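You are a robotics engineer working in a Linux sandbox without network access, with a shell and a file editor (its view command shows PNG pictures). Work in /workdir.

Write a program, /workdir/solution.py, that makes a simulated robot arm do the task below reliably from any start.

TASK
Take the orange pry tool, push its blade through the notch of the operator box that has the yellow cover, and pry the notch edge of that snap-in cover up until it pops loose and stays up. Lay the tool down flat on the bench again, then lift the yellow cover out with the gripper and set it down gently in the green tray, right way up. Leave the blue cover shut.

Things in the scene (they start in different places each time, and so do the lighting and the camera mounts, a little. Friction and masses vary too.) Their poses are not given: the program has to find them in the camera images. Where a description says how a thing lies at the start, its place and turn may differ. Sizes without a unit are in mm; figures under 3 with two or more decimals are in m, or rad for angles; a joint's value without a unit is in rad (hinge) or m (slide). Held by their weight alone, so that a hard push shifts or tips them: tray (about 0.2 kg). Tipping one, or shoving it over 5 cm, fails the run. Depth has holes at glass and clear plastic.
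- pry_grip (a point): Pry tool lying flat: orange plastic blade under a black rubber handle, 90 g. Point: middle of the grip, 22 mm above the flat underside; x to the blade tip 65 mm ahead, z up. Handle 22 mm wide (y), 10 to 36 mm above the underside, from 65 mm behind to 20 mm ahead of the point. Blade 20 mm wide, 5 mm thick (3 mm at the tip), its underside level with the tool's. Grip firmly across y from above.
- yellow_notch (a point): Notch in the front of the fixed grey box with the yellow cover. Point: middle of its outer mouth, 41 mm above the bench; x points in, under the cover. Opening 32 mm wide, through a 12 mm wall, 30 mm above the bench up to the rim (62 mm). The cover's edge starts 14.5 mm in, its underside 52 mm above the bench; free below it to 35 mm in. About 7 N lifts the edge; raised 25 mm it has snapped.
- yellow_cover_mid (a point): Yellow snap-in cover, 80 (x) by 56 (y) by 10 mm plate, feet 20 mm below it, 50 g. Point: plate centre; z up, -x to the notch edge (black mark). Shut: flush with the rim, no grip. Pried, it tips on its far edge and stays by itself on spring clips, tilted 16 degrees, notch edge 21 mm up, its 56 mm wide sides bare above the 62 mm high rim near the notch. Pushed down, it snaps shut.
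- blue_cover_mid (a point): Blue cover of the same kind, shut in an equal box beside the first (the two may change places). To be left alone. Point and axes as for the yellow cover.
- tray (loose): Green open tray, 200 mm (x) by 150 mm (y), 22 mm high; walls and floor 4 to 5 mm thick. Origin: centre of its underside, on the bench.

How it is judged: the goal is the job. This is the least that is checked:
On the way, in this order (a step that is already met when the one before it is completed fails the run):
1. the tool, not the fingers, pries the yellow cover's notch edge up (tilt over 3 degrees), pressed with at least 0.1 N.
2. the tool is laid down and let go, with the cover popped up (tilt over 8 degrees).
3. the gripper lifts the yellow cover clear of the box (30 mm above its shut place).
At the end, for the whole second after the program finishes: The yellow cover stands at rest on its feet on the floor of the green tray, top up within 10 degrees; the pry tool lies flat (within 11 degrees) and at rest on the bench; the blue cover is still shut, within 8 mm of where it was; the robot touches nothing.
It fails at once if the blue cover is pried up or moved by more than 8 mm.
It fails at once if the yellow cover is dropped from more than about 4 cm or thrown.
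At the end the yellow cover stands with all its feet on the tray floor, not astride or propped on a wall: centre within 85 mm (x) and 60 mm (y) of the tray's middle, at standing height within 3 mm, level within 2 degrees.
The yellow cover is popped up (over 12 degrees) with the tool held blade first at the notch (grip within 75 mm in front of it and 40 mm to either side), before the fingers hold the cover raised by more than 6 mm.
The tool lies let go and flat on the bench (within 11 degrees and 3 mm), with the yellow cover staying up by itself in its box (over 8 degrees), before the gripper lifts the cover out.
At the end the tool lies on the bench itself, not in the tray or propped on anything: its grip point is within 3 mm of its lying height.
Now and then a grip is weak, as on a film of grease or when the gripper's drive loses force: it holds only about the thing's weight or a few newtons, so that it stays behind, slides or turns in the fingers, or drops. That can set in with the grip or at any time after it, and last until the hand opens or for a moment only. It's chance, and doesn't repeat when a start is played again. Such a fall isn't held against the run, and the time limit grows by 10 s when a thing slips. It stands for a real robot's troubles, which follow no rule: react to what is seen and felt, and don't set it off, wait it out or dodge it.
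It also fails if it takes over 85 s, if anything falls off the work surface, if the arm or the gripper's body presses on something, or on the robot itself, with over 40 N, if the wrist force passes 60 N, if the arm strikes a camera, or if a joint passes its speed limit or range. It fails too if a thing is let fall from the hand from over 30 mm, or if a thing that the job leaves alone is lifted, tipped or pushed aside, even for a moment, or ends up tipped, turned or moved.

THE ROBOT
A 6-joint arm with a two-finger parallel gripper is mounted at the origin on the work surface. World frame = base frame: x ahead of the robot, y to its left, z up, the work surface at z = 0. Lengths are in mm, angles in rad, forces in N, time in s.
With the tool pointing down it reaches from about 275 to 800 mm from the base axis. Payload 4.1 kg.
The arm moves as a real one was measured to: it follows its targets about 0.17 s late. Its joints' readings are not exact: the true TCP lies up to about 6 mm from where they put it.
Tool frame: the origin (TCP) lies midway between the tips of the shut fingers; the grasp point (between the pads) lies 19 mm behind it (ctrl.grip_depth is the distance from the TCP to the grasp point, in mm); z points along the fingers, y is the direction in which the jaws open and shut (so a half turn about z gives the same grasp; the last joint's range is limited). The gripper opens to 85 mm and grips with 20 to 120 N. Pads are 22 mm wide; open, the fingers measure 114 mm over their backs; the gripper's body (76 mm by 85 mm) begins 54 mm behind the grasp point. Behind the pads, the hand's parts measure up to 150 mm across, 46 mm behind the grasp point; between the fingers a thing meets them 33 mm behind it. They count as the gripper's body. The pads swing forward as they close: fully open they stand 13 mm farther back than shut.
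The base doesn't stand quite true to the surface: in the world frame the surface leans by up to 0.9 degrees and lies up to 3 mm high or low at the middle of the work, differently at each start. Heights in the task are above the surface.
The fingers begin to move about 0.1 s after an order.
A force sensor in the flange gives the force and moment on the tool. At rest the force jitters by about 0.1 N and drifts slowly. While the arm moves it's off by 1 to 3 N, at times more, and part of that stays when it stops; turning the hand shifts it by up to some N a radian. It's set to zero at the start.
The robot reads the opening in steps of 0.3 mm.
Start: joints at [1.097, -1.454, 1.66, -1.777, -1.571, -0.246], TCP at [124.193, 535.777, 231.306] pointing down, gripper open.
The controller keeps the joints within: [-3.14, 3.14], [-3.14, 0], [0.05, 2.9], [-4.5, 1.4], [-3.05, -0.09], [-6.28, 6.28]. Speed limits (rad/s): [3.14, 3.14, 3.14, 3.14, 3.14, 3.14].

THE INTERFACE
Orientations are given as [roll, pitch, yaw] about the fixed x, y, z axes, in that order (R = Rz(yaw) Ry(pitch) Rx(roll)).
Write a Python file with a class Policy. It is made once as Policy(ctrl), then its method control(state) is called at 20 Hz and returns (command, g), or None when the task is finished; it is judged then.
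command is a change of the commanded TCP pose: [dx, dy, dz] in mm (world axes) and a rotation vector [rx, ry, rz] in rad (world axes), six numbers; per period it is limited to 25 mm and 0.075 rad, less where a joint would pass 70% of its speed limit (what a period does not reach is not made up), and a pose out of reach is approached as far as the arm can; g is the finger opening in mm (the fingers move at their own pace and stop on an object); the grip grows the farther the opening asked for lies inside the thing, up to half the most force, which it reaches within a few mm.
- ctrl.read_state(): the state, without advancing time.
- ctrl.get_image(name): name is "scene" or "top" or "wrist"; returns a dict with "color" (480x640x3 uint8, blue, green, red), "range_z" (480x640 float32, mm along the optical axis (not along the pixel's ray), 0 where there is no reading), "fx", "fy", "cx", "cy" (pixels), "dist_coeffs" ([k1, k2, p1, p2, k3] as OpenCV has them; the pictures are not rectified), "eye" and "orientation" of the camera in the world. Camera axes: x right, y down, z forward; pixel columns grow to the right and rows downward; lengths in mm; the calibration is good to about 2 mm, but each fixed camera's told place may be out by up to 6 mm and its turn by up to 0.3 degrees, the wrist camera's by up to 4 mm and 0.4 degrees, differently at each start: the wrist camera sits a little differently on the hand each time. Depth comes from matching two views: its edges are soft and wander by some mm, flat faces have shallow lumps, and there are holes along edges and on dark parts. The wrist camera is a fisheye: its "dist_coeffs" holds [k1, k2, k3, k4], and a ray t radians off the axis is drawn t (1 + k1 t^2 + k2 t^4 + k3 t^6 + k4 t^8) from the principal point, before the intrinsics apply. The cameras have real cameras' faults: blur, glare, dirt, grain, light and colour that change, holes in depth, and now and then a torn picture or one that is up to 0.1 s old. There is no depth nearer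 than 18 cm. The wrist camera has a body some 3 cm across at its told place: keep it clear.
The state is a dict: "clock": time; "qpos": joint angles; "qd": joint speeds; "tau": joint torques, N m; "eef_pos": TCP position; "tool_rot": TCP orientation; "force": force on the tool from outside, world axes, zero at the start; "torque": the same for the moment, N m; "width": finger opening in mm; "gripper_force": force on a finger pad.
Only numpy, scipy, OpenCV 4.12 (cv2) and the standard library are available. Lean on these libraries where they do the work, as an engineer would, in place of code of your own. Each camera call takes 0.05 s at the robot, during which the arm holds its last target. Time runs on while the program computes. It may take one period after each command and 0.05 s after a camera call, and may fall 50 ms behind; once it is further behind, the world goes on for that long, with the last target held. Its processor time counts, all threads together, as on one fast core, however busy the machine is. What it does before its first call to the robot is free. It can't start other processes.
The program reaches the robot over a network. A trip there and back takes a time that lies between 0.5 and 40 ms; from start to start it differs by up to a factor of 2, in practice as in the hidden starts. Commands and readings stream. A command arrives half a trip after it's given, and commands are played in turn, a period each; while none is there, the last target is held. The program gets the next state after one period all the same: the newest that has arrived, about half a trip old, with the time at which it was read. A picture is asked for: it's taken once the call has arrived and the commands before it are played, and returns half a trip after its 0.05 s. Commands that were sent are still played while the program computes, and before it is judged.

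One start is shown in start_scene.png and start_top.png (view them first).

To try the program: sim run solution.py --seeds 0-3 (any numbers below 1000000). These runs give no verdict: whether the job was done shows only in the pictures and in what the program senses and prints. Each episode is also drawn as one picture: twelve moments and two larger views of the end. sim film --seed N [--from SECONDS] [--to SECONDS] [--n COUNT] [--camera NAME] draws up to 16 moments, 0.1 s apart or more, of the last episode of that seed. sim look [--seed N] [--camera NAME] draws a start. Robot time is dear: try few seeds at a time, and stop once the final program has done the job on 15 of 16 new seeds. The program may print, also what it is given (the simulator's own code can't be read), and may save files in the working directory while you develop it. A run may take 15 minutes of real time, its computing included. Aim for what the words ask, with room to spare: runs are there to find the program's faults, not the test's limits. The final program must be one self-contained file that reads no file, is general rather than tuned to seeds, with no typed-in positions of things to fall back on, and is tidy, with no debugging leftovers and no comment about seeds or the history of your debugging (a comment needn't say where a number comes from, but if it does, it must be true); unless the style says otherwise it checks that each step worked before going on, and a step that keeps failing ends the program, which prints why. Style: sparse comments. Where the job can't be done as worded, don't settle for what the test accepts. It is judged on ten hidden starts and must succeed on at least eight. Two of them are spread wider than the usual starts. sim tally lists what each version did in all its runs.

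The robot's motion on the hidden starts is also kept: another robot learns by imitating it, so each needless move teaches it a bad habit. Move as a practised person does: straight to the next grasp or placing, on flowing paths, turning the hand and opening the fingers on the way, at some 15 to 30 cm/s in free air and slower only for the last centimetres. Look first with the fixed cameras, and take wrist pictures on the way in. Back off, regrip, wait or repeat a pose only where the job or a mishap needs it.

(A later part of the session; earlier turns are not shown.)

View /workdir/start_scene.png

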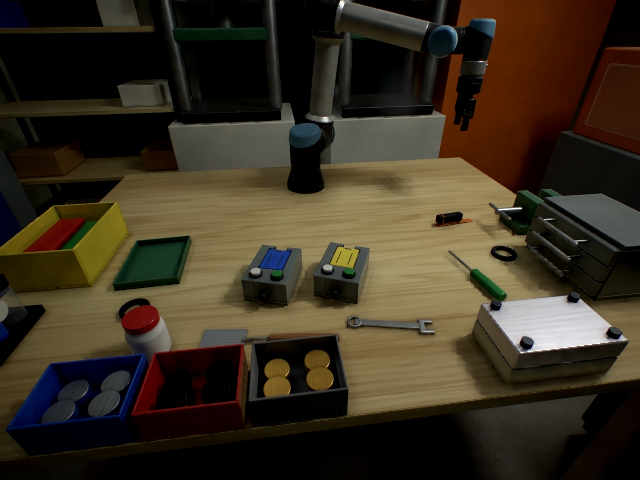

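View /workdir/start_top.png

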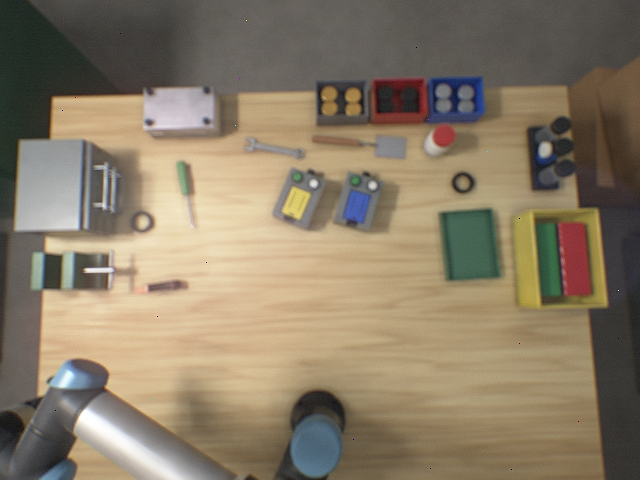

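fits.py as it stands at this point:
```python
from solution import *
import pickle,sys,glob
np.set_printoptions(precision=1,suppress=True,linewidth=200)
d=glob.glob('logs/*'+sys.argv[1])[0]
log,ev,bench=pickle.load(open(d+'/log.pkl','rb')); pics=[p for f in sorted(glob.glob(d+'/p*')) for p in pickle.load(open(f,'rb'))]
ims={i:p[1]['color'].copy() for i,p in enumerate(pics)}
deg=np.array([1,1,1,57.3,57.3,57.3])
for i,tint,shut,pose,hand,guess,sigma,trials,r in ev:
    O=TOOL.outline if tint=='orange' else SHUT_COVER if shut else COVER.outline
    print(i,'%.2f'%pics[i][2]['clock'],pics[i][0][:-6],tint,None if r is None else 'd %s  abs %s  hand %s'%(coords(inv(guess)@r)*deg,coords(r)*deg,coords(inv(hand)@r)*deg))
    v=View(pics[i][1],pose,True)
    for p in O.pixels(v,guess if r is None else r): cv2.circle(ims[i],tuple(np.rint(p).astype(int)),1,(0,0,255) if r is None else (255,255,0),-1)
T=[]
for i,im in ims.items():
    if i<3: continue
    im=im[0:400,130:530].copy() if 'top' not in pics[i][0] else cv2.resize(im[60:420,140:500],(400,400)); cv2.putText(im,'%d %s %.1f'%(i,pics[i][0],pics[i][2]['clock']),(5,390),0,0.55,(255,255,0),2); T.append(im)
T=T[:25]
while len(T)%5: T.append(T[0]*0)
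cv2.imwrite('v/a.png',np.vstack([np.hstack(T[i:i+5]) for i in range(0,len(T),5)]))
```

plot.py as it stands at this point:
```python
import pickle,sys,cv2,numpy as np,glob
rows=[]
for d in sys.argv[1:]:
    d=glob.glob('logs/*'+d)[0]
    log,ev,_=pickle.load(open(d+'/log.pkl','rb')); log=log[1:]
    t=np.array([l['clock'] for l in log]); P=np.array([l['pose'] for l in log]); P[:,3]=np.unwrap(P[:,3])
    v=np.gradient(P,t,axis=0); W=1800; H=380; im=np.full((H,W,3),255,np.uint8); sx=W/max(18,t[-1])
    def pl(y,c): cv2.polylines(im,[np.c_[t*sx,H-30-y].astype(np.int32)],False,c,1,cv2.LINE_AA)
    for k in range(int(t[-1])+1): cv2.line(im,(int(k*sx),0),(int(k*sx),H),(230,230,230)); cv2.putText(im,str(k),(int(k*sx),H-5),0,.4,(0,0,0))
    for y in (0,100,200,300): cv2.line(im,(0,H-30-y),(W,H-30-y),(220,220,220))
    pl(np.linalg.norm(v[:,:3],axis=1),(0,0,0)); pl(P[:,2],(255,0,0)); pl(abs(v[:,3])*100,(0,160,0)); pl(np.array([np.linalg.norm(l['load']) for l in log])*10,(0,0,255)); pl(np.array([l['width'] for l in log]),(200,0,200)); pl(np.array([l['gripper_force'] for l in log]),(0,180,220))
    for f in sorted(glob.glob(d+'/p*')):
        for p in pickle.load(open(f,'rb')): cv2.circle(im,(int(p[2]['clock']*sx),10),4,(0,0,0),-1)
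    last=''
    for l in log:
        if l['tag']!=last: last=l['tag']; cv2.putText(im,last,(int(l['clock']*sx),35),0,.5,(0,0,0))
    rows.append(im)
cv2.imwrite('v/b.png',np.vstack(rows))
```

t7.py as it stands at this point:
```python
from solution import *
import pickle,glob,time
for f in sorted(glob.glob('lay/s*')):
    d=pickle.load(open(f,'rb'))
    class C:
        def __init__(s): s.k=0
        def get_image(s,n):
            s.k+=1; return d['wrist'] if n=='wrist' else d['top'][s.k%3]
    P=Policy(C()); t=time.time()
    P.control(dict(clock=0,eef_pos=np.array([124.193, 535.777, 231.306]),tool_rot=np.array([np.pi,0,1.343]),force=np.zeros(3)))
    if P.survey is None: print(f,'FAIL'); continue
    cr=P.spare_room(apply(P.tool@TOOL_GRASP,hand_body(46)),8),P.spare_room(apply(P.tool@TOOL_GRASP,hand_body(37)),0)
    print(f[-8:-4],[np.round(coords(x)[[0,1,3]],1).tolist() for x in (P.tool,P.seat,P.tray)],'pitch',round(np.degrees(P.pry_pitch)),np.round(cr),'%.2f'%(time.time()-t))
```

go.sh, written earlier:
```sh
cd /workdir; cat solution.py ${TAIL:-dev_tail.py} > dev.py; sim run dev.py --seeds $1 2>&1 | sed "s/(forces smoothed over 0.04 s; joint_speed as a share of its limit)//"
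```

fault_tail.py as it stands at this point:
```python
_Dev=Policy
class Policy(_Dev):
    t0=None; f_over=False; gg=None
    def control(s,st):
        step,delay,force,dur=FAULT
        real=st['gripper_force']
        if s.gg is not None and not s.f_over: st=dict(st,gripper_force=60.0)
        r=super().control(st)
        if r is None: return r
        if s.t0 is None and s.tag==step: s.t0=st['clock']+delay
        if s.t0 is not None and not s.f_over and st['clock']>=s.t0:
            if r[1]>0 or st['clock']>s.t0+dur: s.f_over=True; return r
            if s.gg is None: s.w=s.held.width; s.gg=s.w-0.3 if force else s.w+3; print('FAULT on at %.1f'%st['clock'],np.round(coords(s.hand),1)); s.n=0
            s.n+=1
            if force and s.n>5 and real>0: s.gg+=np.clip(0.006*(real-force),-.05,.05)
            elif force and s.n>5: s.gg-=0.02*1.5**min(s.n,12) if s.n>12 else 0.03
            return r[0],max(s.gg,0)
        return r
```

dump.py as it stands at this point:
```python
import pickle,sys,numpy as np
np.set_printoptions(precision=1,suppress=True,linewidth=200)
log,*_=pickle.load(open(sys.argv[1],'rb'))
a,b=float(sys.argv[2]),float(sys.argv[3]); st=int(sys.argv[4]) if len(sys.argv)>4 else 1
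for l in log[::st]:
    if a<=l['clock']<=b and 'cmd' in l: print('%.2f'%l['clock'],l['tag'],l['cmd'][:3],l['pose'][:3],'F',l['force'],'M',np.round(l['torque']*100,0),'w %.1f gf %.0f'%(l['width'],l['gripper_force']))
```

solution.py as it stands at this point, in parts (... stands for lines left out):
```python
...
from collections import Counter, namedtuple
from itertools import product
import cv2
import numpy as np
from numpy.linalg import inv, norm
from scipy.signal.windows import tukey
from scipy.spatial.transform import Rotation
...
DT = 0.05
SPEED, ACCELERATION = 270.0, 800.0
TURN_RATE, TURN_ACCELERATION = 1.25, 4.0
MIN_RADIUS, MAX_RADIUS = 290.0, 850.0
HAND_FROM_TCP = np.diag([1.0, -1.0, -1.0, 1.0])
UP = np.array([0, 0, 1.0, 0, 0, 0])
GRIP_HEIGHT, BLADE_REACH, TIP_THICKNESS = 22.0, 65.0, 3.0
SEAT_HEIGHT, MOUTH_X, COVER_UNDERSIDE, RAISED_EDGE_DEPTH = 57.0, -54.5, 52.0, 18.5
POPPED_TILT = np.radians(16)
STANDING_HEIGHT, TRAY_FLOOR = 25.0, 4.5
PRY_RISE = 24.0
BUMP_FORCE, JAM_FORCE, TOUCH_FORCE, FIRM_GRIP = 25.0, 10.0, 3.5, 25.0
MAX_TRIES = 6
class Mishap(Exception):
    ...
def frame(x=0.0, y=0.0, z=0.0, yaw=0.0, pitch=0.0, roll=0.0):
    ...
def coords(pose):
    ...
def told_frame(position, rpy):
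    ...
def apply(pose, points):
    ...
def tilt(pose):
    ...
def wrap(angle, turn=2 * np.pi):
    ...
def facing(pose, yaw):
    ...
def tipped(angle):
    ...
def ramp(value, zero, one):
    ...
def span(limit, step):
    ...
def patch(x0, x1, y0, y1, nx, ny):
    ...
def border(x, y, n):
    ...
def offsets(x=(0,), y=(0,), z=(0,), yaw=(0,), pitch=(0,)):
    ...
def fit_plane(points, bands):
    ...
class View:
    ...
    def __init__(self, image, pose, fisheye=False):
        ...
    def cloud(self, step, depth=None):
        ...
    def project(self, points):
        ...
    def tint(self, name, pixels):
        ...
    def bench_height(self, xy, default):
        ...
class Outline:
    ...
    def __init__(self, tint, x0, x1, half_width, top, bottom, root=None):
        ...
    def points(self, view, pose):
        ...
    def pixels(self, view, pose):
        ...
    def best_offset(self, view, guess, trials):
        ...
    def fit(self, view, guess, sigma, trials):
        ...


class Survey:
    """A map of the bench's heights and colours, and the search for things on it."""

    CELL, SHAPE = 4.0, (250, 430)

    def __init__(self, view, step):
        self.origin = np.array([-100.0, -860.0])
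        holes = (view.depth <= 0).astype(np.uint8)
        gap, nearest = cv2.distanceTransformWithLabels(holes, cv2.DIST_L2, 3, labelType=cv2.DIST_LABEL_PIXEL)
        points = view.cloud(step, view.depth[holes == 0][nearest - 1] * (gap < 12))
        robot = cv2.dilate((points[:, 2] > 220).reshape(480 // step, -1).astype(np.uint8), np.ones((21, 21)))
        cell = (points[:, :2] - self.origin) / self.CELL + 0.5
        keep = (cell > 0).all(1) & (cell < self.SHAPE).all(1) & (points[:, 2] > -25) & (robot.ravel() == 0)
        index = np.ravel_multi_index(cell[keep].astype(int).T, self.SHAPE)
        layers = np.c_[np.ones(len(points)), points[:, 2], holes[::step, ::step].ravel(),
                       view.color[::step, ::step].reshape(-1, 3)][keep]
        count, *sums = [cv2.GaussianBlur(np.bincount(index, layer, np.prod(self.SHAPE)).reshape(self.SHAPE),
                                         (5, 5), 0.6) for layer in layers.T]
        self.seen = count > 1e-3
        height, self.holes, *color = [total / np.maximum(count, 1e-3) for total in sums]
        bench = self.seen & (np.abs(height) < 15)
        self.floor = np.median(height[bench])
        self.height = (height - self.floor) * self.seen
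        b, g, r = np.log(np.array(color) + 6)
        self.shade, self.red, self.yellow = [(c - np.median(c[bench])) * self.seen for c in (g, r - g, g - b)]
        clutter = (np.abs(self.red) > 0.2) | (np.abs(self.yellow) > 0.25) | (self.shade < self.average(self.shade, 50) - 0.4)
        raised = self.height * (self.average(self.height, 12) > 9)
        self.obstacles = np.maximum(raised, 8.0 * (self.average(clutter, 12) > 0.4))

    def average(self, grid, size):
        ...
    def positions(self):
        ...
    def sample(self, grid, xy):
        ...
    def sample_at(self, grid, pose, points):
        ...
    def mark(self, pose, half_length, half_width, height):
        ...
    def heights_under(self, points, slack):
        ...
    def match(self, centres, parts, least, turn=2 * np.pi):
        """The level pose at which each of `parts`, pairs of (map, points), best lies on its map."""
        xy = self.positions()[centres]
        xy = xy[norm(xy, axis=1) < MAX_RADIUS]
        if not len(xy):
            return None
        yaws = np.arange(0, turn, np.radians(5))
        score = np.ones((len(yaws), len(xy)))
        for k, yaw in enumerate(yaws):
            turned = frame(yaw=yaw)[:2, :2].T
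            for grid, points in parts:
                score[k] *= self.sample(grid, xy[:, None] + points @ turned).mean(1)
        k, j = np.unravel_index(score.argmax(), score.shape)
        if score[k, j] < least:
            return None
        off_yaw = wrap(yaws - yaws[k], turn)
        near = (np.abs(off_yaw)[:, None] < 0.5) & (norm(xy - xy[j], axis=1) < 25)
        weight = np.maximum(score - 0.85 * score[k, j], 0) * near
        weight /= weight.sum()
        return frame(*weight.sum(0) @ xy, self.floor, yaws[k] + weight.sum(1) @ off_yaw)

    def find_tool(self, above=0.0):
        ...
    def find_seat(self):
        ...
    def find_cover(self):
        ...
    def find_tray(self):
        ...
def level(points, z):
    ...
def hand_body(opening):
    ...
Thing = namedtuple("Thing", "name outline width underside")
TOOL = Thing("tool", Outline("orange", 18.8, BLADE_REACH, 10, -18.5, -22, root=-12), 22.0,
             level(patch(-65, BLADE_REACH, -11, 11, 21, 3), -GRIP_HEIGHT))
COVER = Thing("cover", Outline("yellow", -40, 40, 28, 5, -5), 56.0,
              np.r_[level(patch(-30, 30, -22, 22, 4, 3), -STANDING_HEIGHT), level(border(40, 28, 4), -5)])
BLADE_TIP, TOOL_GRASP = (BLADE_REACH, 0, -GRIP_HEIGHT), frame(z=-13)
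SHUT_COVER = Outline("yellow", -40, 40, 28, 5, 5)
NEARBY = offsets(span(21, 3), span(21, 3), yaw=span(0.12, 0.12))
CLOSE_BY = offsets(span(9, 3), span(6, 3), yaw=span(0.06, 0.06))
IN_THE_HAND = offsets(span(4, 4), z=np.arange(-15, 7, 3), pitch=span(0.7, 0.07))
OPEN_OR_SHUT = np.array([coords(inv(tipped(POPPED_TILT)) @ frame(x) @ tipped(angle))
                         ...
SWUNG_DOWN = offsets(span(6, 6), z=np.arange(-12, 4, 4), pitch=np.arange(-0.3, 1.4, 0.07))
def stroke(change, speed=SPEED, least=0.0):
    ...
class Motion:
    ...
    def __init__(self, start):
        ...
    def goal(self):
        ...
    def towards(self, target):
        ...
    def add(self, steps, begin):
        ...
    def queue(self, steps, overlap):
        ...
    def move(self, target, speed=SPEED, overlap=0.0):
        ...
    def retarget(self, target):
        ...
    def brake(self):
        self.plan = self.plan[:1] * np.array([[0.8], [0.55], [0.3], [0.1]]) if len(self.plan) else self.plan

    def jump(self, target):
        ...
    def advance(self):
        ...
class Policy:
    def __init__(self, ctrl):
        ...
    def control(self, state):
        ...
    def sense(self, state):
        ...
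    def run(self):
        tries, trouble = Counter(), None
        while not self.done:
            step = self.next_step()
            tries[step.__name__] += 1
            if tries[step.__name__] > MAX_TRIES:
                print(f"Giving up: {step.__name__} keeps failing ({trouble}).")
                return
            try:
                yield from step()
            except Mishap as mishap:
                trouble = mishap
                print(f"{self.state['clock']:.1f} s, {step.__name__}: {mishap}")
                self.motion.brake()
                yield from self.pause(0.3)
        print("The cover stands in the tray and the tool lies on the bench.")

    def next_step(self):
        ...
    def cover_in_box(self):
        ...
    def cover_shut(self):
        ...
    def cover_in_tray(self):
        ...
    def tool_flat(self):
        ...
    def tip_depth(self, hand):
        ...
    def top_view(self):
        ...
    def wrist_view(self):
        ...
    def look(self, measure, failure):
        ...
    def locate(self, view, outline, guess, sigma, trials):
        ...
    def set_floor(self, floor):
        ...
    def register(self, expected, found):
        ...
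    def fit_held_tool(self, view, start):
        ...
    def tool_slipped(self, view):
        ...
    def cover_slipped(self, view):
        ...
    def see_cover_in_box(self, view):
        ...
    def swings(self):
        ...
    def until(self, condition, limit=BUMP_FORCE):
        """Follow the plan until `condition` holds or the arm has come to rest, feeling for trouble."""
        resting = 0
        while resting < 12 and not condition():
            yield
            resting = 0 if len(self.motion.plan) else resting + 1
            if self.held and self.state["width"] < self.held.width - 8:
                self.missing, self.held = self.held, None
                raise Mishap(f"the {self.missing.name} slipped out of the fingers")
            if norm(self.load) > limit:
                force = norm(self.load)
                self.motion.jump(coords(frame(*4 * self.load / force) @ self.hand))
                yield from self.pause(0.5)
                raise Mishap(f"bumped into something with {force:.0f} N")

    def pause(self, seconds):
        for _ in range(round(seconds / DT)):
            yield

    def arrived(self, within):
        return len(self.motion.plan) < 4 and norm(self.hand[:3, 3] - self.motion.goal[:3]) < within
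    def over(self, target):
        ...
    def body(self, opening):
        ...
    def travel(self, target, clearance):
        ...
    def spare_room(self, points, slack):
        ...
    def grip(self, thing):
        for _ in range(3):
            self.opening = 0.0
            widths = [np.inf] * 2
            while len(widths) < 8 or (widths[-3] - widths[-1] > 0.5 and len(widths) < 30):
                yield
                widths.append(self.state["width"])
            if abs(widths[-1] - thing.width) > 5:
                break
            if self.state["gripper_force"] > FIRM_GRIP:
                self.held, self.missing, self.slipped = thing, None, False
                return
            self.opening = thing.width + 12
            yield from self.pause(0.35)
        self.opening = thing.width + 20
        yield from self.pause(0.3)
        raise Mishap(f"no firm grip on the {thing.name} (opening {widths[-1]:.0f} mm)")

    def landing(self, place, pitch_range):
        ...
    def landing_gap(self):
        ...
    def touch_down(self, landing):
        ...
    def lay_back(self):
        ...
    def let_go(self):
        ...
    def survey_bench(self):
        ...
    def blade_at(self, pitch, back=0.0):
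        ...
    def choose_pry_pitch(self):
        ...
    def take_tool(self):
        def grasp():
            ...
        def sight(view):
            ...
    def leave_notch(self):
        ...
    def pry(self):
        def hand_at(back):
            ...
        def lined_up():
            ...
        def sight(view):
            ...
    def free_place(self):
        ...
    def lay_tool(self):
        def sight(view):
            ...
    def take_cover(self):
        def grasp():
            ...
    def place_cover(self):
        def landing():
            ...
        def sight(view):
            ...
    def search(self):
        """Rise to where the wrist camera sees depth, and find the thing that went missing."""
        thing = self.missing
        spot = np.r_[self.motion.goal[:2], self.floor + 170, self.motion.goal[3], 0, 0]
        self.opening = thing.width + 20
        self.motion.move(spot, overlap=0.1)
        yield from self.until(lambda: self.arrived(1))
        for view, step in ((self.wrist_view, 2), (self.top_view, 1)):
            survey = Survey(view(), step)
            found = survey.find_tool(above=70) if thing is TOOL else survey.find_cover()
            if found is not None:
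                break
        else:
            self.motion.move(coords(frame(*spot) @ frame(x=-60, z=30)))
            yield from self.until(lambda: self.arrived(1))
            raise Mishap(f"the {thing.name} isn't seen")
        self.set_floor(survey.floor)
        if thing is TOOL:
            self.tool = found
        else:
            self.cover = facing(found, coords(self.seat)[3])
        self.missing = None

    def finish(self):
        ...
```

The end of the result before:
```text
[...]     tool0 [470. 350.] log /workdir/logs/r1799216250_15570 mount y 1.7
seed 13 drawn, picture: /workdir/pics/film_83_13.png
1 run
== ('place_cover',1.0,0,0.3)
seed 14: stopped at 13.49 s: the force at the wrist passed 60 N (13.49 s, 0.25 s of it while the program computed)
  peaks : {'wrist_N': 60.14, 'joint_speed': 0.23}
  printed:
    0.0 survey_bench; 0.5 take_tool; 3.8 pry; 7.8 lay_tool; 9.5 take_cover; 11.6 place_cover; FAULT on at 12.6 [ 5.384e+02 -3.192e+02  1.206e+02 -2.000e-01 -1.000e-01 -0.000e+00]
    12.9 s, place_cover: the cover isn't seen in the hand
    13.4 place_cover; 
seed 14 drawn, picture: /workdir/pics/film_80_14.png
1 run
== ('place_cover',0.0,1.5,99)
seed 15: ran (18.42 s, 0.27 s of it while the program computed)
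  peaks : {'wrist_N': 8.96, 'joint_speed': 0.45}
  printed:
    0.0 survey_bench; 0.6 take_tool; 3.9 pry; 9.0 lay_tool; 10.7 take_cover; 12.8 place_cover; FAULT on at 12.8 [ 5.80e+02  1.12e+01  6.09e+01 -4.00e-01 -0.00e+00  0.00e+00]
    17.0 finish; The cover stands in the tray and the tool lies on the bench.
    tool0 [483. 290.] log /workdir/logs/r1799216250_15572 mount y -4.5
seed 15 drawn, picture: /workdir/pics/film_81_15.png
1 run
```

```bash
cd /workdir; sim film --seed 12 --from 4.9 --to 7.0 --n 8 --camera wrist;  sim film --seed 14 --from 12.4 --to 13.49 --n 12 --camera wrist; python3 fits.py _15572 | tail -5;  python3 fits.py _15570; python3 plot.py _15570 _15572
```

View /workdir/pics/film_82_12.png

```text
picture: /workdir/pics/part_2_12.png
picture: /workdir/pics/part_3_14.png
8 10.71 lay_tool orange d [ 0.4  0.1  0.2 -0.  -0.1 -0. ]  abs [454.5  61.1  19.3 -22.   -0.1  -0. ]  hand [ 1.1  0.1 13.2 -0.  -0.1  0. ]
9 12.07 take_cover yellow d [ 0.3  0.7 -0.2  0.  -0.8 -0. ]  abs [597.7   3.9  63.7 -22.   15.5  -0. ]  hand [ 20.9   0.7 -11.4   0.   15.5  -0. ]
10 13.22 place_cover yellow d [-1.4  0.   2.4  0.  -0.8  0.2]  abs [595.9  -7.2 104.2 -21.1  14.3   0.2]  hand [18.5 -0.1  5.6  0.  14.7  0.2]
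11 14.79 place_cover yellow d [-0.  -0.1 -0.2 -0.1  0.1  0.4]  abs [ 548.3 -368.2   64.1    4.2    0.7    0.4]  hand [18.4 -0.2  5.4 -0.  14.8  0.5]
12 17.01 place_cover yellow d [-0.   0.1 -0.4 -0.1 -0.4  0.1]  abs [ 546.2 -381.1   28.3    5.2   -0.4    0.1]  hand [ 15.7   0.2 -54.8  -0.3   0.    0.1]
4 2.51 take_tool orange d [-1.4  1.9  0.  -0.4 -0.  -0. ]  abs [470.1 349.8  24.7 139.9  -0.   -0. ]  hand [ -2.8   1.7 -59.1  -0.1  -0.   -0. ]
5 3.73 take_tool orange d [-0.6 -1.5  0.  -0.4 -0.  -0. ]  abs [471.5 350.6  24.7 139.5  -0.   -0. ]  hand [-0.5 -1.4 12.8 -0.4 -0.   0. ]
5 3.73 take_tool orange d [ 0.3  0.1  1.7  0.1  0.  -0. ]  abs [471.1 350.7  26.4 139.6  -0.   -0. ]  hand [-0.2 -1.2 14.5 -0.3 -0.   0. ]
6 6.23 pry orange d [  1.3  -0.2 -11.2   0.6  -0.5  -0. ]  abs [415.9 177.8  52.8   1.9  -0.5  -0. ]  hand [ 0.8 -0.2  1.6  0.2 -0.5  0. ]
7 6.59 lay_tool orange d [ 0.2 -0.2  0.3  0.2  0.1 -0. ]  abs [426.8 176.7  51.5   1.3  -0.4  -0. ]  hand [ 0.7 -0.5  0.2  0.4 -0.4  0. ]
8 8.25 lay_tool orange d [ 0.4 -0.2 -0.   0.4  0.1  0. ]  abs [417.3 176.6  24.6   1.4   0.1   0. ]  hand [ 0.9 -0.5  1.   0.5 -0.4  0. ]
9 9.07 take_tool orange d [ 0.1 -0.3  0.  -0.  -0.  -0. ]  abs [417.5 176.3  24.6   1.4   0.1   0. ]  hand [-0.1 -0.3 12.7 -0.   0.  -0. ]
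9 9.07 take_tool orange d [ 0.2  0.1  1.3  0.  -0.2 -0. ]  abs [417.7 176.4  25.9   1.4  -0.1   0. ]  hand [ 0.1 -0.2 14.1 -0.  -0.2 -0. ]
10 9.62 pry orange d [ 0.2  0.1  1.2  0.  -0.4  0. ]  abs [415.9 177.2  62.5   0.6  -0.4   0. ]  hand [ 0.1  0.1 14.   0.  -0.4 -0. ]
10 9.62 pry yellow d [-2.3 -1.6  0.  -2.5 -0.2  0. ]  abs [566.3 176.8  59.2  -2.   -0.2   0. ]  hand [150.5  -1.9  10.6  -2.6  -0.1   0. ]
11 11.93 lay_tool yellow d [-1.1  0.1 -0.   0.   0.3 -0.5]  abs [568.  176.9  69.2  -1.9  16.1  -0.5]  hand [129.9   0.  -12.7   0.   16.4  -0.5]
11 11.93 lay_tool orange d [ 0.1  0.3  2.1  0.1 -1.1  0. ]  abs [438.2 181.6  96.3  -1.9  -1.3   0. ]  hand [ 0.1  0.3 14.8  0.1 -1.1  0. ]
12 13.04 lay_tool orange d [ 0.2  0.   0.4  0.  -0.3 -0. ]  abs [414.9 182.2  24.6  -1.9  -0.3  -0. ]  hand [ 0.1  0.1 12.8  0.  -0.2 -0. ]
13 14.41 take_cover yellow d [-1.1  0.3 -0.   0.1 -0.7 -0. ]  abs [568.1 177.   69.3  -1.9  15.4   0. ]  hand [ 19.7   0.3 -11.    0.1  15.4   0. ]
14 15.57 place_cover yellow d [ 0.2  0.6  1.2  0.1 -1.8  0. ]  abs [564.9 166.2 108.   -1.5  13.2   0.1]  hand [19.7  0.6  4.4  0.1 13.6  0.1]
15 17.48 place_cover yellow d [ 0.2 -0.   0.1 -0.1 -0.5  0.1]  abs [ 416.4 -273.3   62.8    5.    -0.2    0.1]  hand [19.9  0.6  4.5  0.  13.1  0.1]
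16 19.13 place_cover yellow d [-0.3 -0.3 -0.4 -0.  -0.8 -0.3]  abs [ 413.1 -281.5   31.     5.2   -0.8   -0.3]  hand [ 17.5   0.5 -61.1  -0.   -0.4  -0.3]
```

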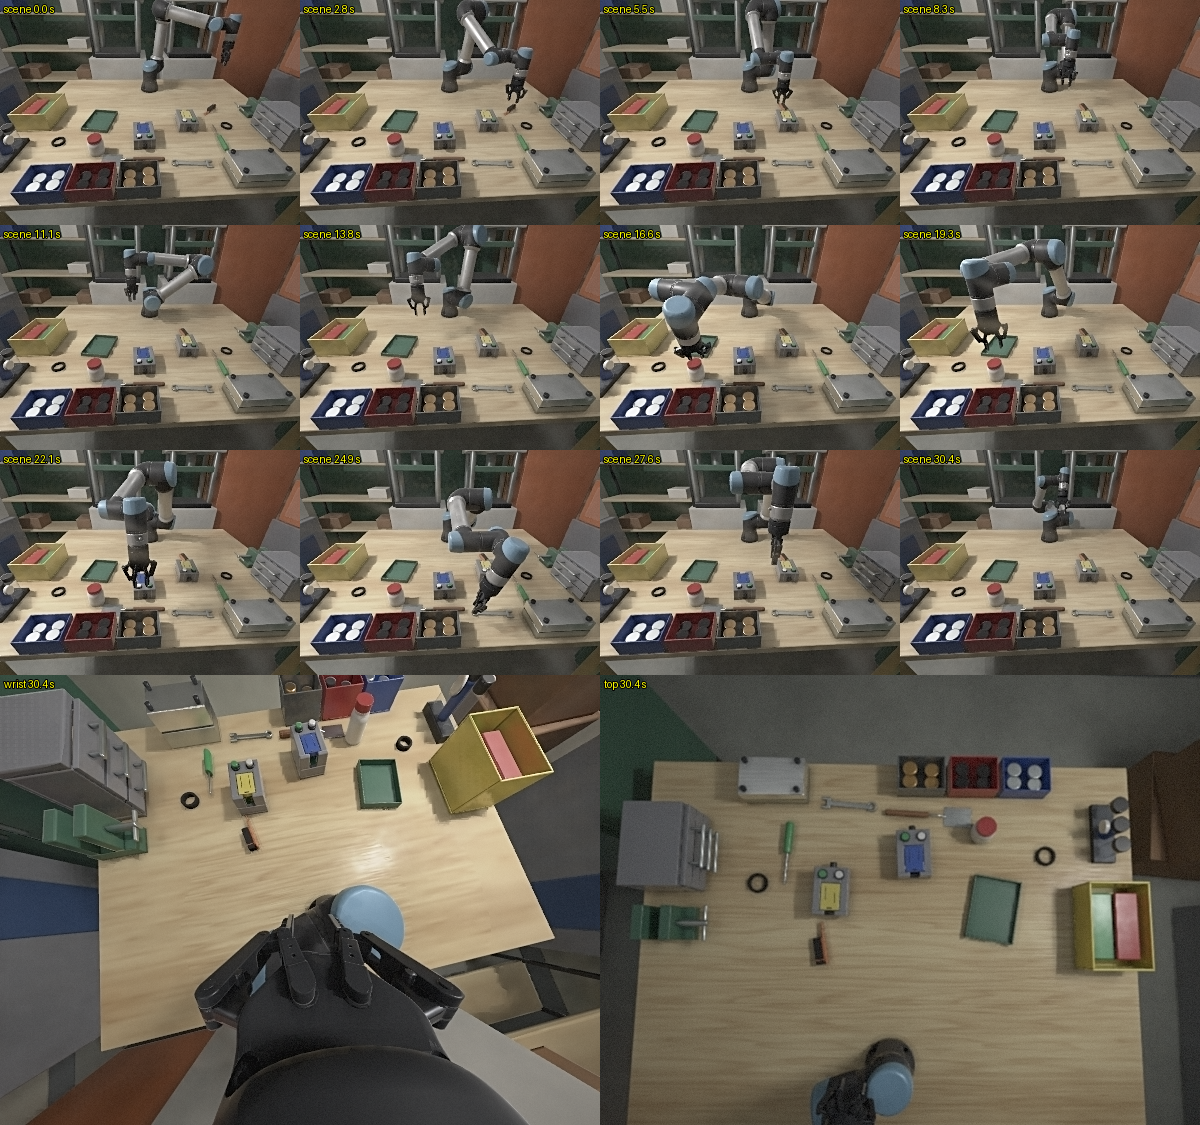

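View /workdir/pics/part_2_12.png

View /workdir/pics/part_3_14.png

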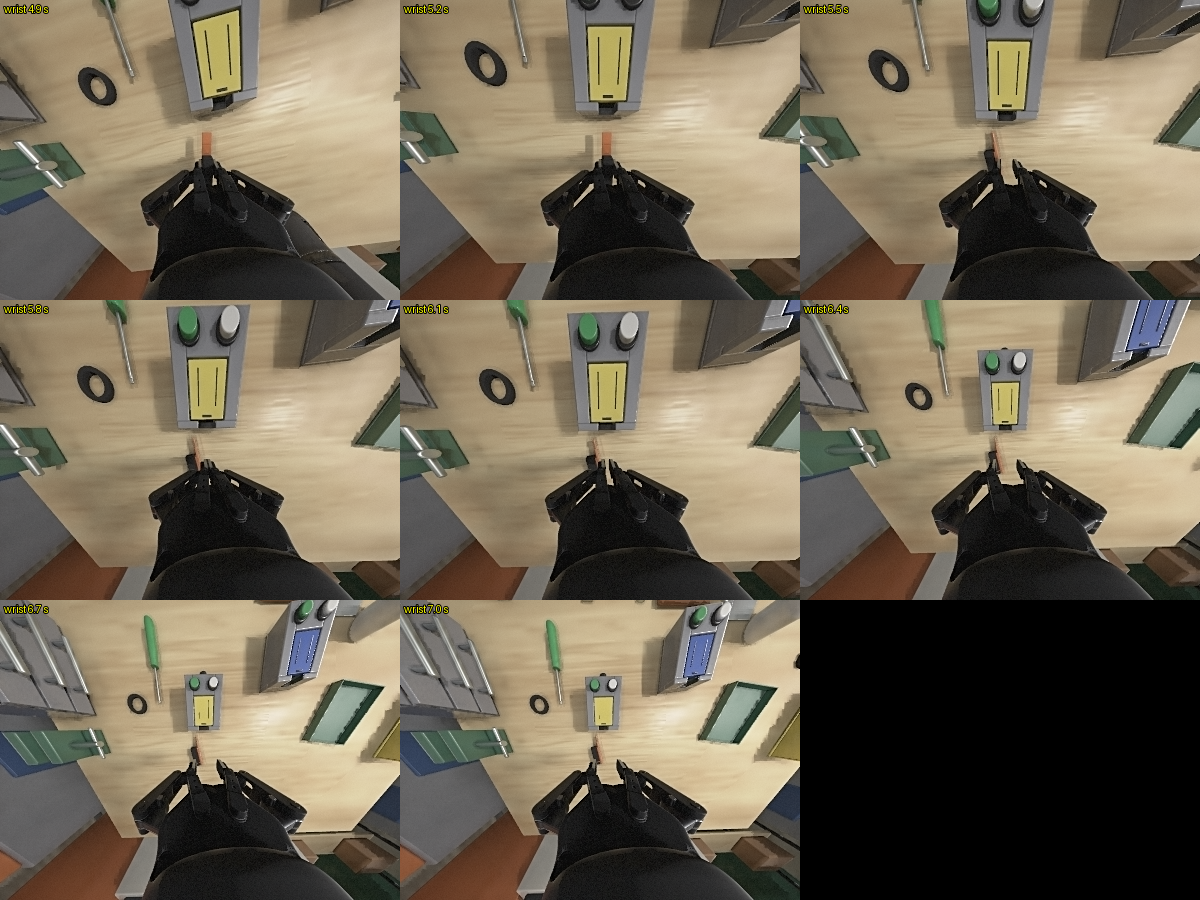

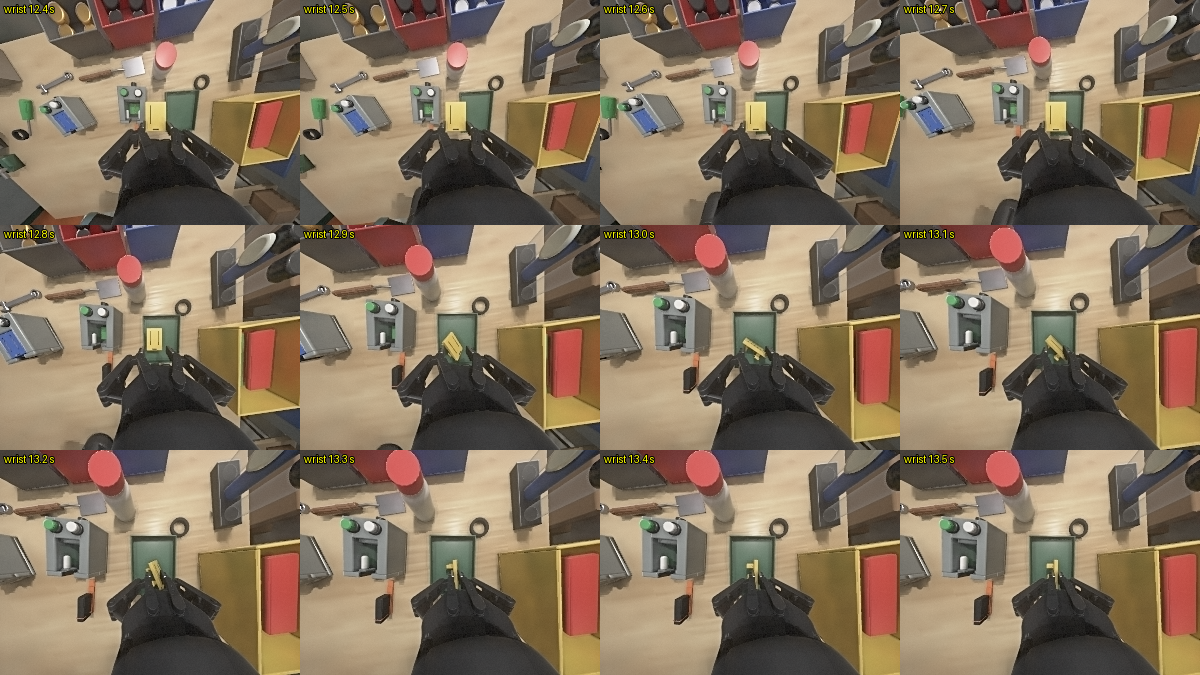

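```bash
cd /workdir; python3 - <<'E'
s=open('solution.py').read()
def rep(a,b):
    global s
    assert s.count(a)==1,(a,s.count(a)); s=s.replace(a,b)
def block(a,b,new):
    global s
    i=s.index(a); j=s.index(b,i); s=s[:i]+new+s[j:]
rep('''    def __init__(self, view, step):
        self.origin = np.array([-100.0, -860.0])
''','''    def __init__(self, view, step, around=(0.0, 0.0), within=MAX_RADIUS):
        self.origin, self.around, self.within = np.array([-100.0, -860.0]), around, within
''')
block("        points = view.cloud(step, view.depth[holes","        cell = (points",'''        points = view.cloud(step, view.depth[holes == 0][nearest - 1])
        robot = (points[:, 2] > 220).reshape(480 // step, -1) | (gap[::step, ::step] > 10)
        robot = cv2.dilate(robot.astype(np.uint8), np.ones((26 // step + 1,) * 2))
''')
rep("        xy = xy[norm(xy, axis=1) < MAX_RADIUS]\n","""        radius = norm(xy, axis=1)
        xy = xy[(radius > MIN_RADIUS - 30) & (radius < MAX_RADIUS) & (norm(xy - self.around, axis=1) < self.within)]
""")
rep('''            if self.held and self.state["width"] < self.held.width - 8:
                self.missing, self.held = self.held, None
                raise Mishap(f"the {self.missing.name} slipped out of the fingers")
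''','''            self.check_held()
''')
rep('''    def pause(self''','''    def check_held(self):
        if self.held and self.state["width"] < self.held.width - 5:
            self.missing, self.held = self.held, None
            self.opening = self.missing.width + 20
            if self.velocity[2] < -10:
                self.motion.jump(coords(self.hand) + 10 * UP)
            raise Mishap(f"the {self.missing.name} slipped out of the fingers")

    def pause(self''')
rep('''            try:
                yield from step()
''','''            try:
                self.check_held()
                yield from step()
''')
rep("            self.opening = 0.0\n","            self.opening = thing.width - 9\n")
rep("if abs(widths[-1] - thing.width) > 5:","if abs(widths[-1] - thing.width) > 4:")
rep('''        self.plan = self.plan[:1] * np.array([[0.8], [0.55], [0.3], [0.1]]) if len(self.plan) else self.plan
''','''        if len(self.plan) > 3:
            self.plan = np.outer([0.75, 0.45, 0.15], self.plan[0])
''')
block("        spot = np.r_[","            found = survey.find_tool(above",'''        last = self.hand[:2, 3]
        spot = coords(frame(*last, self.floor + 170, self.motion.goal[3]) @ frame(x=-40))
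        spot[:2] *= max(1, MIN_RADIUS / norm(spot[:2]))
        self.opening = thing.width + 20
        self.motion.move(self.motion.goal + UP * max(0, self.floor + 100 - self.motion.goal[2]), overlap=0.1)
        self.motion.move(spot, overlap=0.25)
        yield from self.until(lambda: self.arrived(1))
        for view, step in ((self.wrist_view, 2), (self.top_view, 1)):
            survey = Survey(view(), step, last, 300)
''')
rep('''            self.motion.move(coords(frame(*spot) @ frame(x=-60, z=30)))
            yield from self.until(lambda: self.arrived(1))
''','')
open('solution.py','w').write(s)
E
sed -i 's/if r\[1\]>0 or/if s.held is None or/' fault_tail.py; python3 t7.py | grep -c pitch; rm -r logs/r*; bash go.sh 100-111 | grep -v "drawn\|printed"
```

```text
48
seed 100: ran (17.18 s, 0.2 s of it while the program computed)
  peaks : {'wrist_N': 9.97, 'joint_speed': 0.55}
    0.0 survey_bench; 0.5 take_tool; 3.7 pry; 8.6 lay_tool; 10.2 take_cover; 12.3 place_cover; 15.8 finish; The cover stands in the tray and the tool lies on the bench.
    tool0 [412. 233.] log /workdir/logs/r1799216414_21656 mount y -0.8
seed 101: ran (18.09 s, 0.32 s of it while the program computed)
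  peaks : {'wrist_N': 26.59, 'joint_speed': 0.48}
    0.0 survey_bench; 0.6 take_tool; 3.9 pry; 8.9 lay_tool; 10.6 take_cover; 12.7 place_cover; 16.7 finish; The cover stands in the tray and the tool lies on the bench.
    tool0 [522. 363.] log /workdir/logs/r1799216414_21661 mount y -0.1
seed 102: ran (16.44 s, 0.23 s of it while the program computed)
  peaks : {'wrist_N': 36.05, 'joint_speed': 0.48}
    0.0 survey_bench; 0.5 take_tool; 4.0 pry; 8.0 lay_tool; 9.7 take_cover; 11.8 place_cover; 15.0 finish; The cover stands in the tray and the tool lies on the bench.
    tool0 [513. 283.] log /workdir/logs/r1799216414_21660 mount y -0.8
seed 103: ran (17.43 s, 0.32 s of it while the program computed)
  peaks : {'wrist_N': 25.38, 'joint_speed': 0.47}
    0.0 survey_bench; 0.6 take_tool; 4.1 pry; 7.4 lay_tool; 9.5 take_cover; 11.6 place_cover; 16.0 finish; The cover stands in the tray and the tool lies on the bench.
    tool0 [424. 407.] log /workdir/logs/r1799216414_21658 mount y 1.4
seed 104: ran (16.96 s, 0.37 s of it while the program computed)
  peaks : {'wrist_N': 20.94, 'joint_speed': 0.31}
    0.0 survey_bench; 0.6 take_tool; 3.9 pry; 8.2 lay_tool; 9.9 take_cover; 12.0 place_cover; 15.5 finish; The cover stands in the tray and the tool lies on the bench.
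    tool0 [482. 390.] log /workdir/logs/r1799216442_25169 mount y -1.5
seed 105: ran (16.75 s, 0.31 s of it while the program computed)
  peaks : {'wrist_N': 19.0, 'joint_speed': 0.36}
    0.0 survey_bench; 0.6 take_tool; 3.8 pry; 8.2 lay_tool; 9.9 take_cover; 12.0 place_cover; 15.3 finish; The cover stands in the tray and the tool lies on the bench.
    tool0 [453. 330.] log /workdir/logs/r1799216443_25172 mount y 3.1
seed 106: ran (18.46 s, 0.38 s of it while the program computed)
  peaks : {'wrist_N': 16.46, 'joint_speed': 0.5}
    0.0 survey_bench; 0.7 take_tool; 4.6 pry; 9.3 lay_tool; 11.2 take_cover; 13.3 place_cover; 17.0 finish; The cover stands in the tray and the tool lies on the bench.
    tool0 [504. 196.] log /workdir/logs/r1799216443_25175 mount y -0.2
seed 107: ran (16.14 s, 0.3 s of it while the program computed)
  peaks : {'wrist_N': 34.41, 'joint_speed': 0.33}
    0.0 survey_bench; 0.6 take_tool; 4.0 pry; 7.6 lay_tool; 9.3 take_cover; 11.3 place_cover; 14.7 finish; The cover stands in the tray and the tool lies on the bench.
    tool0 [425. 216.] log /workdir/logs/r1799216443_25178 mount y 0.6
seed 108: ran (16.72 s, 0.36 s of it while the program computed)
  peaks : {'wrist_N': 23.96, 'joint_speed': 0.35}
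    0.0 survey_bench; 0.6 take_tool; 3.9 pry; 8.0 lay_tool; 9.7 take_cover; 11.8 place_cover; 15.3 finish; The cover stands in the tray and the tool lies on the bench.
    tool0 [312. 339.] log /workdir/logs/r1799216469_28471 mount y -1.1
seed 109: ran (17.9 s, 0.26 s of it while the program computed)
  peaks : {'wrist_N': 10.14, 'joint_speed': 0.39}
    0.0 survey_bench; 0.5 take_tool; 4.0 pry; 8.7 lay_tool; 10.4 take_cover; 12.5 place_cover; 16.5 finish; The cover stands in the tray and the tool lies on the bench.
    tool0 [500. 265.] log /workdir/logs/r1799216469_28474 mount y 3.5
seed 110: ran (15.36 s, 0.3 s of it while the program computed)
  peaks : {'wrist_N': 16.07, 'joint_speed': 0.46}
    0.0 survey_bench; 0.6 take_tool; 3.5 pry; 6.6 lay_tool; 8.0 take_cover; 10.1 place_cover; 13.9 finish; The cover stands in the tray and the tool lies on the bench.
    tool0 [389. 316.] log /workdir/logs/r1799216470_28477 mount y -0.5
seed 111: ran (18.4 s, 0.36 s of it while the program computed)
  peaks : {'wrist_N': 11.96, 'joint_speed': 0.46}
    0.0 survey_bench; 0.6 take_tool; 4.9 pry; 9.1 lay_tool; 10.7 take_cover; 12.8 place_cover; 17.0 finish; The cover stands in the tray and the tool lies on the bench.
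    tool0 [362. 251.] log /workdir/logs/r1799216470_28480 mount y 0.0
12 run
```

```bash
cd /workdir; cat > stats.py <<'E'
from solution import *
import pickle,glob
for d in sorted(glob.glob('logs/r*')):
    log,ev,_=pickle.load(open(d+'/log.pkl','rb')); out={}
    for l in log:
        k=l['tag']; out[k]=max(out.get(k,0),norm(l['load']))
    weak=[round(b['clock'],2) for a,b in zip(log,log[1:]) if b['g']<50 and b['g'] in(13,47) and b['gripper_force']<30 and a['gripper_force']>=30]
    gf=[round(np.median([l['gripper_force'] for l in log if l['tag']==t] or [0])) for t in('pry','place_cover')]
    print(d[-6:],{k:round(v) for k,v in out.items() if v>5},'weak',weak,gf,'nofit',sum(e[-1] is None for e in ev))
E
python3 stats.py; sed -i "s#open(sys.argv\[1\],'rb')#open(__import__('glob').glob('logs/*'+sys.argv[1])[0]+'/log.pkl','rb')#; s/l\['force'\]/l['load']/" dump.py; python3 dump.py 21660 8.9 9.9; python3 dump.py 21660 11.3 12.3;  python3 dump.py 25178 8.5 9.4;
```

```text
_21656 {'pry': 11, 'lay_tool': 9, 'take_cover': 7, 'place_cover': 7} weak [] [59, 63] nofit 0
_21658 {'pry': 10, 'lay_tool': 29, 'take_cover': 6, 'place_cover': 11} weak [4.27] [60, 63] nofit 0
_21660 {'pry': 10, 'lay_tool': 41, 'take_cover': 7, 'place_cover': 19} weak [] [59, 63] nofit 0
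_21661 {'pry': 10, 'lay_tool': 32, 'take_cover': 7, 'place_cover': 6} weak [] [59, 63] nofit 0
_25169 {'pry': 10, 'lay_tool': 25, 'take_cover': 6, 'place_cover': 8} weak [] [59, 63] nofit 0
_25172 {'pry': 10, 'lay_tool': 23, 'take_cover': 5, 'place_cover': 10} weak [] [59, 63] nofit 0
_25175 {'pry': 10, 'lay_tool': 21, 'place_cover': 9} weak [] [59, 63] nofit 0
_25178 {'pry': 11, 'lay_tool': 39, 'place_cover': 6} weak [] [59, 63] nofit 0
_28471 {'pry': 10, 'lay_tool': 29, 'take_cover': 6, 'place_cover': 7} weak [] [59, 63] nofit 0
_28474 {'pry': 10, 'lay_tool': 13, 'take_cover': 6, 'place_cover': 8} weak [] [59, 63] nofit 0
_28477 {'pry': 9, 'lay_tool': 13, 'take_cover': 7, 'place_cover': 18} weak [4.97] [45, 63] nofit 0
_28480 {'pry': 9, 'lay_tool': 11, 'take_cover': 7, 'place_cover': 7} weak [] [59, 63] nofit 0
8.92 lay_tool [ 380.1 -119.8   14.3] [ 380.9 -120.4   36.4] F [-0.6  0.4 -0.7] M [-3. -1.  1.] w 20.9 gf 60
8.97 lay_tool [ 380.1 -119.8   13.7] [ 380.5 -120.1   29. ] F [ 0.1  0.6 -0.5] M [-5. -1. -1.] w 20.9 gf 60
9.02 lay_tool [ 380.1 -119.8   13.1] [ 380.2 -119.9   23.4] F [ 0.4 -1.  -0.8] M [-5. -2. -0.] w 20.9 gf 60
9.07 lay_tool [ 380.1 -119.8   12.6] [ 380.1 -119.8   19.5] F [ 0.8 -0.7 -0.7] M [-3. -1.  1.] w 20.9 gf 60
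9.12 lay_tool [ 380.1 -119.8   12. ] [ 380.  -119.8   16.9] F [ 0.8 -0.2 -0.3] M [-4. -2.  1.] w 20.9 gf 60
9.17 lay_tool [ 380.1 -119.8   11.4] [ 380.1 -119.8   15.3] F [0.7 0.2 0.1] M [-5. -2. -0.] w 20.9 gf 60
9.22 lay_tool [ 380.1 -119.8   10.9] [ 380.  -119.8   14. ] F [-0.3 -0.5 -0.5] M [-5. -1.  0.] w 20.9 gf 60
9.27 lay_tool [ 380.1 -119.8   10.3] [ 380.  -119.8   13.2] F [ 0.1 -0.1  0.2] M [-4. -1. -0.] w 20.9 gf 60
9.32 lay_tool [ 380.1 -119.8    9.7] [ 380.  -119.8   12.4] F [0.2 0.1 0.5] M [-4. -2.  0.] w 20.9 gf 60
9.37 lay_tool [ 380.1 -119.8    9.1] [ 380.  -119.8   11.7] F [ 0.5 -0.   0. ] M [-5. -0. -0.] w 20.9 gf 60
9.42 lay_tool [ 380.1 -119.8    8.6] [ 380.  -119.8   11.1] F [-0.3 -0.  -0.2] M [-5. -2.  0.] w 20.9 gf 60
9.47 lay_tool [ 380.1 -119.8    8. ] [ 380.1 -119.8   10.5] F [-1.   0.5  1.6] M [-2.  4.  0.] w 20.9 gf 60
9.52 lay_tool [ 380.3 -120.    10.4] [ 380.3 -120.    10.1] F [-5.9  3.6 23.9] M [ 97. 156.   2.] w 20.9 gf 63
9.57 lay_tool [ 380.3 -120.    10.4] [ 380.6 -120.2   10. ] F [-10.2   6.8  39.1] M [171. 266.   3.] w 20.9 gf 65
9.62 lay_tool [ 380.3 -120.    10.4] [ 380.8 -120.4   10.1] F [-6.7  4.3 28.6] M [123. 191.   3.] w 20.9 gf 64
9.67 lay_tool [ 380.3 -120.    10.4] [ 380.5 -120.1    9.9] F [ 1.1 -0.4 -0.8] M [-2.  2.  1.] w 25.6 gf 0
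9.72 take_cover [ 380.3 -120.    11.2] [ 380.3 -119.9   10. ] F [ 0.5 -0.2  0.2] M [-2.  1.  0.] w 33.1 gf 0
9.83 take_cover [ 380.3 -120.    13.9] [ 380.3 -120.    10.3] F [ 0.6 -0.3  0.4] M [-4.  1.  1.] w 38.1 gf 0
9.88 take_cover [ 380.3 -120.    19.5] [ 380.3 -120.    10.5] F [ 0.1 -0.1 -0.1] M [-3. -1.  1.] w 38.1 gf 0
11.30 take_cover [ 492.3 -192.    64.8] [ 492.6 -192.3   69. ] F [-0.5  0.1 -0.1] M [-4. -2. -0.] w 76.1 gf 0
11.35 take_cover [ 492.3 -192.    64.8] [ 492.5 -192.3   67.3] F [ 0.3 -0.3 -0.3] M [-4. -2.  1.] w 76.1 gf 0
11.40 take_cover [ 492.3 -192.    64.8] [ 492.4 -192.2   66.2] F [-0.3  0.1 -0.8] M [-2.  0.  0.] w 76.1 gf 0
11.45 take_cover [ 492.3 -192.    64.8] [ 492.3 -192.1   65.6] F [-0.1 -0.2 -0. ] M [-4. -1.  0.] w 76.1 gf 0
11.50 take_cover [ 492.3 -192.    64.8] [ 492.3 -192.    65.3] F [ 0.3 -0.  -0.2] M [-5.  1. -0.] w 76.1 gf 0
11.55 take_cover [ 492.3 -192.    64.8] [ 492.3 -192.    65.1] F [ 0.2 -0.1 -0.6] M [-3. -2. -0.] w 71.4 gf 0
11.60 take_cover [ 492.3 -192.    64.8] [ 492.3 -192.    65. ] F [-0.4  0.4 -0.2] M [-3. -1.  1.] w 64.3 gf 0
11.65 take_cover [ 492.3 -192.    64.8] [ 492.3 -192.    64.9] F [-0.3  0.2 -0.2] M [-4. -1.  0.] w 57.1 gf 0
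11.70 take_cover [ 492.3 -192.    64.8] [ 492.2 -192.1   65. ] F [-3.7  1.1  5.7] M [18. 83.  9.] w 54.6 gf 63
11.75 take_cover [ 492.3 -192.    64.8] [ 492.2 -192.1   65.1] F [-2.9  0.6  5.3] M [14. 80. 11.] w 54.6 gf 63
11.80 place_cover [ 492.3 -192.    66. ] [ 492.2 -192.1   65.1] F [-2.3  0.4  4.7] M [15. 79. 10.] w 54.6 gf 63
11.85 place_cover [ 492.3 -192.    69.9] [ 492.2 -192.1   65.1] F [-2.2  0.5  4.3] M [15. 76.  9.] w 54.6 gf 63
11.90 place_cover [ 492.3 -192.    76.4] [ 492.2 -192.1   65.2] F [-0.5 -0.8  1.5] M [-11.  55.   7.] w 54.6 gf 63
11.95 place_cover [ 491.9 -192.6   83.7] [ 492.1 -192.    65.8] F [ 1.5 -0.5 -3.8] M [-2.  2.  0.] w 54.6 gf 63
12.00 place_cover [ 490.4 -194.7   92.2] [ 492.1 -191.9   67.8] F [ 1.  -0.4 -2.9] M [-2.  1. -0.] w 54.6 gf 63
12.05 place_cover [ 487.4 -199.2  103.1] [ 492.  -192.    71.5] F [-0.3 -0.  -2.3] M [1. 0. 0.] w 54.6 gf 63
12.10 place_cover [ 482.7 -206.2  114.3] [ 491.8 -192.4   76.8] F [ 0.9  0.5 -2.4] M [ 2. -4.  1.] w 54.6 gf 63
12.15 place_cover [ 476.4 -215.4  121.8] [ 491.  -193.7   83.6] F [ 2.3 -0.1 -1.4] M [ 6. -8.  1.] w 54.6 gf 63
12.20 place_cover [ 469.2 -226.1  124.1] [ 489.3 -196.5   92. ] F [ 1.7 -0.5 -1.8] M [ 9. -8.  1.] w 54.6 gf 63
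12.25 place_cover [ 461.7 -237.1  124.2] [ 486.4 -201.1  101.2] F [ 1.   1.1 -0.4] M [11. -9. -1.] w 54.6 gf 63
8.53 lay_tool [ 408.1 -118.4   15.7] [ 408.6 -118.5   31.1] F [ 0.6 -0.1 -1.5] M [ -3.  -3. -10.] w 20.9 gf 60
8.57 lay_tool [ 408.1 -118.4   15.2] [ 408.3 -118.4   25.4] F [-0.5  0.4 -1.3] M [ -3.  -6. -13.] w 20.9 gf 60
8.62 lay_tool [ 408.1 -118.4   14.6] [ 408.1 -118.4   21.5] F [-0.4  0.6 -0.9] M [ -2.  -4. -12.] w 20.9 gf 60
8.68 lay_tool [ 408.1 -118.4   14. ] [ 408.  -118.4   18.9] F [0.3 0.1 0.5] M [-2. -5. -8.] w 20.9 gf 60
8.72 lay_tool [ 408.1 -118.4   13.4] [ 408.1 -118.4   17.3] F [-0.6  0.2  0.8] M [ -3.  -2. -12.] w 20.9 gf 60
8.78 lay_tool [ 408.1 -118.4   12.9] [ 408.1 -118.4   16.1] F [-0.3 -0.3  0.5] M [ -3.  -4. -10.] w 20.9 gf 60
8.82 lay_tool [ 408.1 -118.4   12.3] [ 408.  -118.4   15.1] F [-0.   0.4  0.4] M [ -6.  -4. -12.] w 20.9 gf 60
8.88 lay_tool [ 408.1 -118.4   11.7] [ 408.1 -118.4   14.4] F [-0.1  0.2 -0.4] M [ -0.  -5. -12.] w 20.9 gf 60
8.93 lay_tool [ 408.1 -118.4   11.2] [ 408.1 -118.4   13.7] F [ 0.5 -0.5 -0. ] M [-1. -5. -8.] w 20.9 gf 60
8.97 lay_tool [ 408.1 -118.4   10.6] [ 408.1 -118.4   13.1] F [ 0.2 -0.   0.3] M [ -2.  -4. -10.] w 20.9 gf 60
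9.03 lay_tool [ 408.1 -118.4   10. ] [ 408.1 -118.4   12.5] F [ 0.1  0.2 -0.1] M [-3. -3. -9.] w 20.9 gf 60
9.07 lay_tool [ 408.2 -118.6   12.5] [ 408.2 -118.6   12.2] F [-7.2  4.4 23. ] M [ 77. 177. -18.] w 20.9 gf 63
9.12 lay_tool [ 408.2 -118.6   12.5] [ 408.5 -118.8   12. ] F [-11.6   6.3  37. ] M [134. 304. -21.] w 20.9 gf 65
9.18 lay_tool [ 408.2 -118.6   12.5] [ 408.7 -119.    12.1] F [-7.9  4.  26.6] M [ 93. 220. -20.] w 20.9 gf 64
9.22 lay_tool [ 408.2 -118.6   12.5] [ 408.4 -118.7   12. ] F [ 1.1 -0.7 -1. ] M [  1.  -3. -10.] w 25.6 gf 0
9.28 take_cover [ 408.2 -118.6   13.2] [ 408.3 -118.5   12. ] F [ 0.5 -0.5 -0.3] M [ -1.  -0. -11.] w 33.1 gf 0
9.38 take_cover [ 408.2 -118.6   15.9] [ 408.2 -118.5   12.3] F [ 0.4 -0.  -0.2] M [ -1.  -4. -12.] w 38.1 gf 0
```

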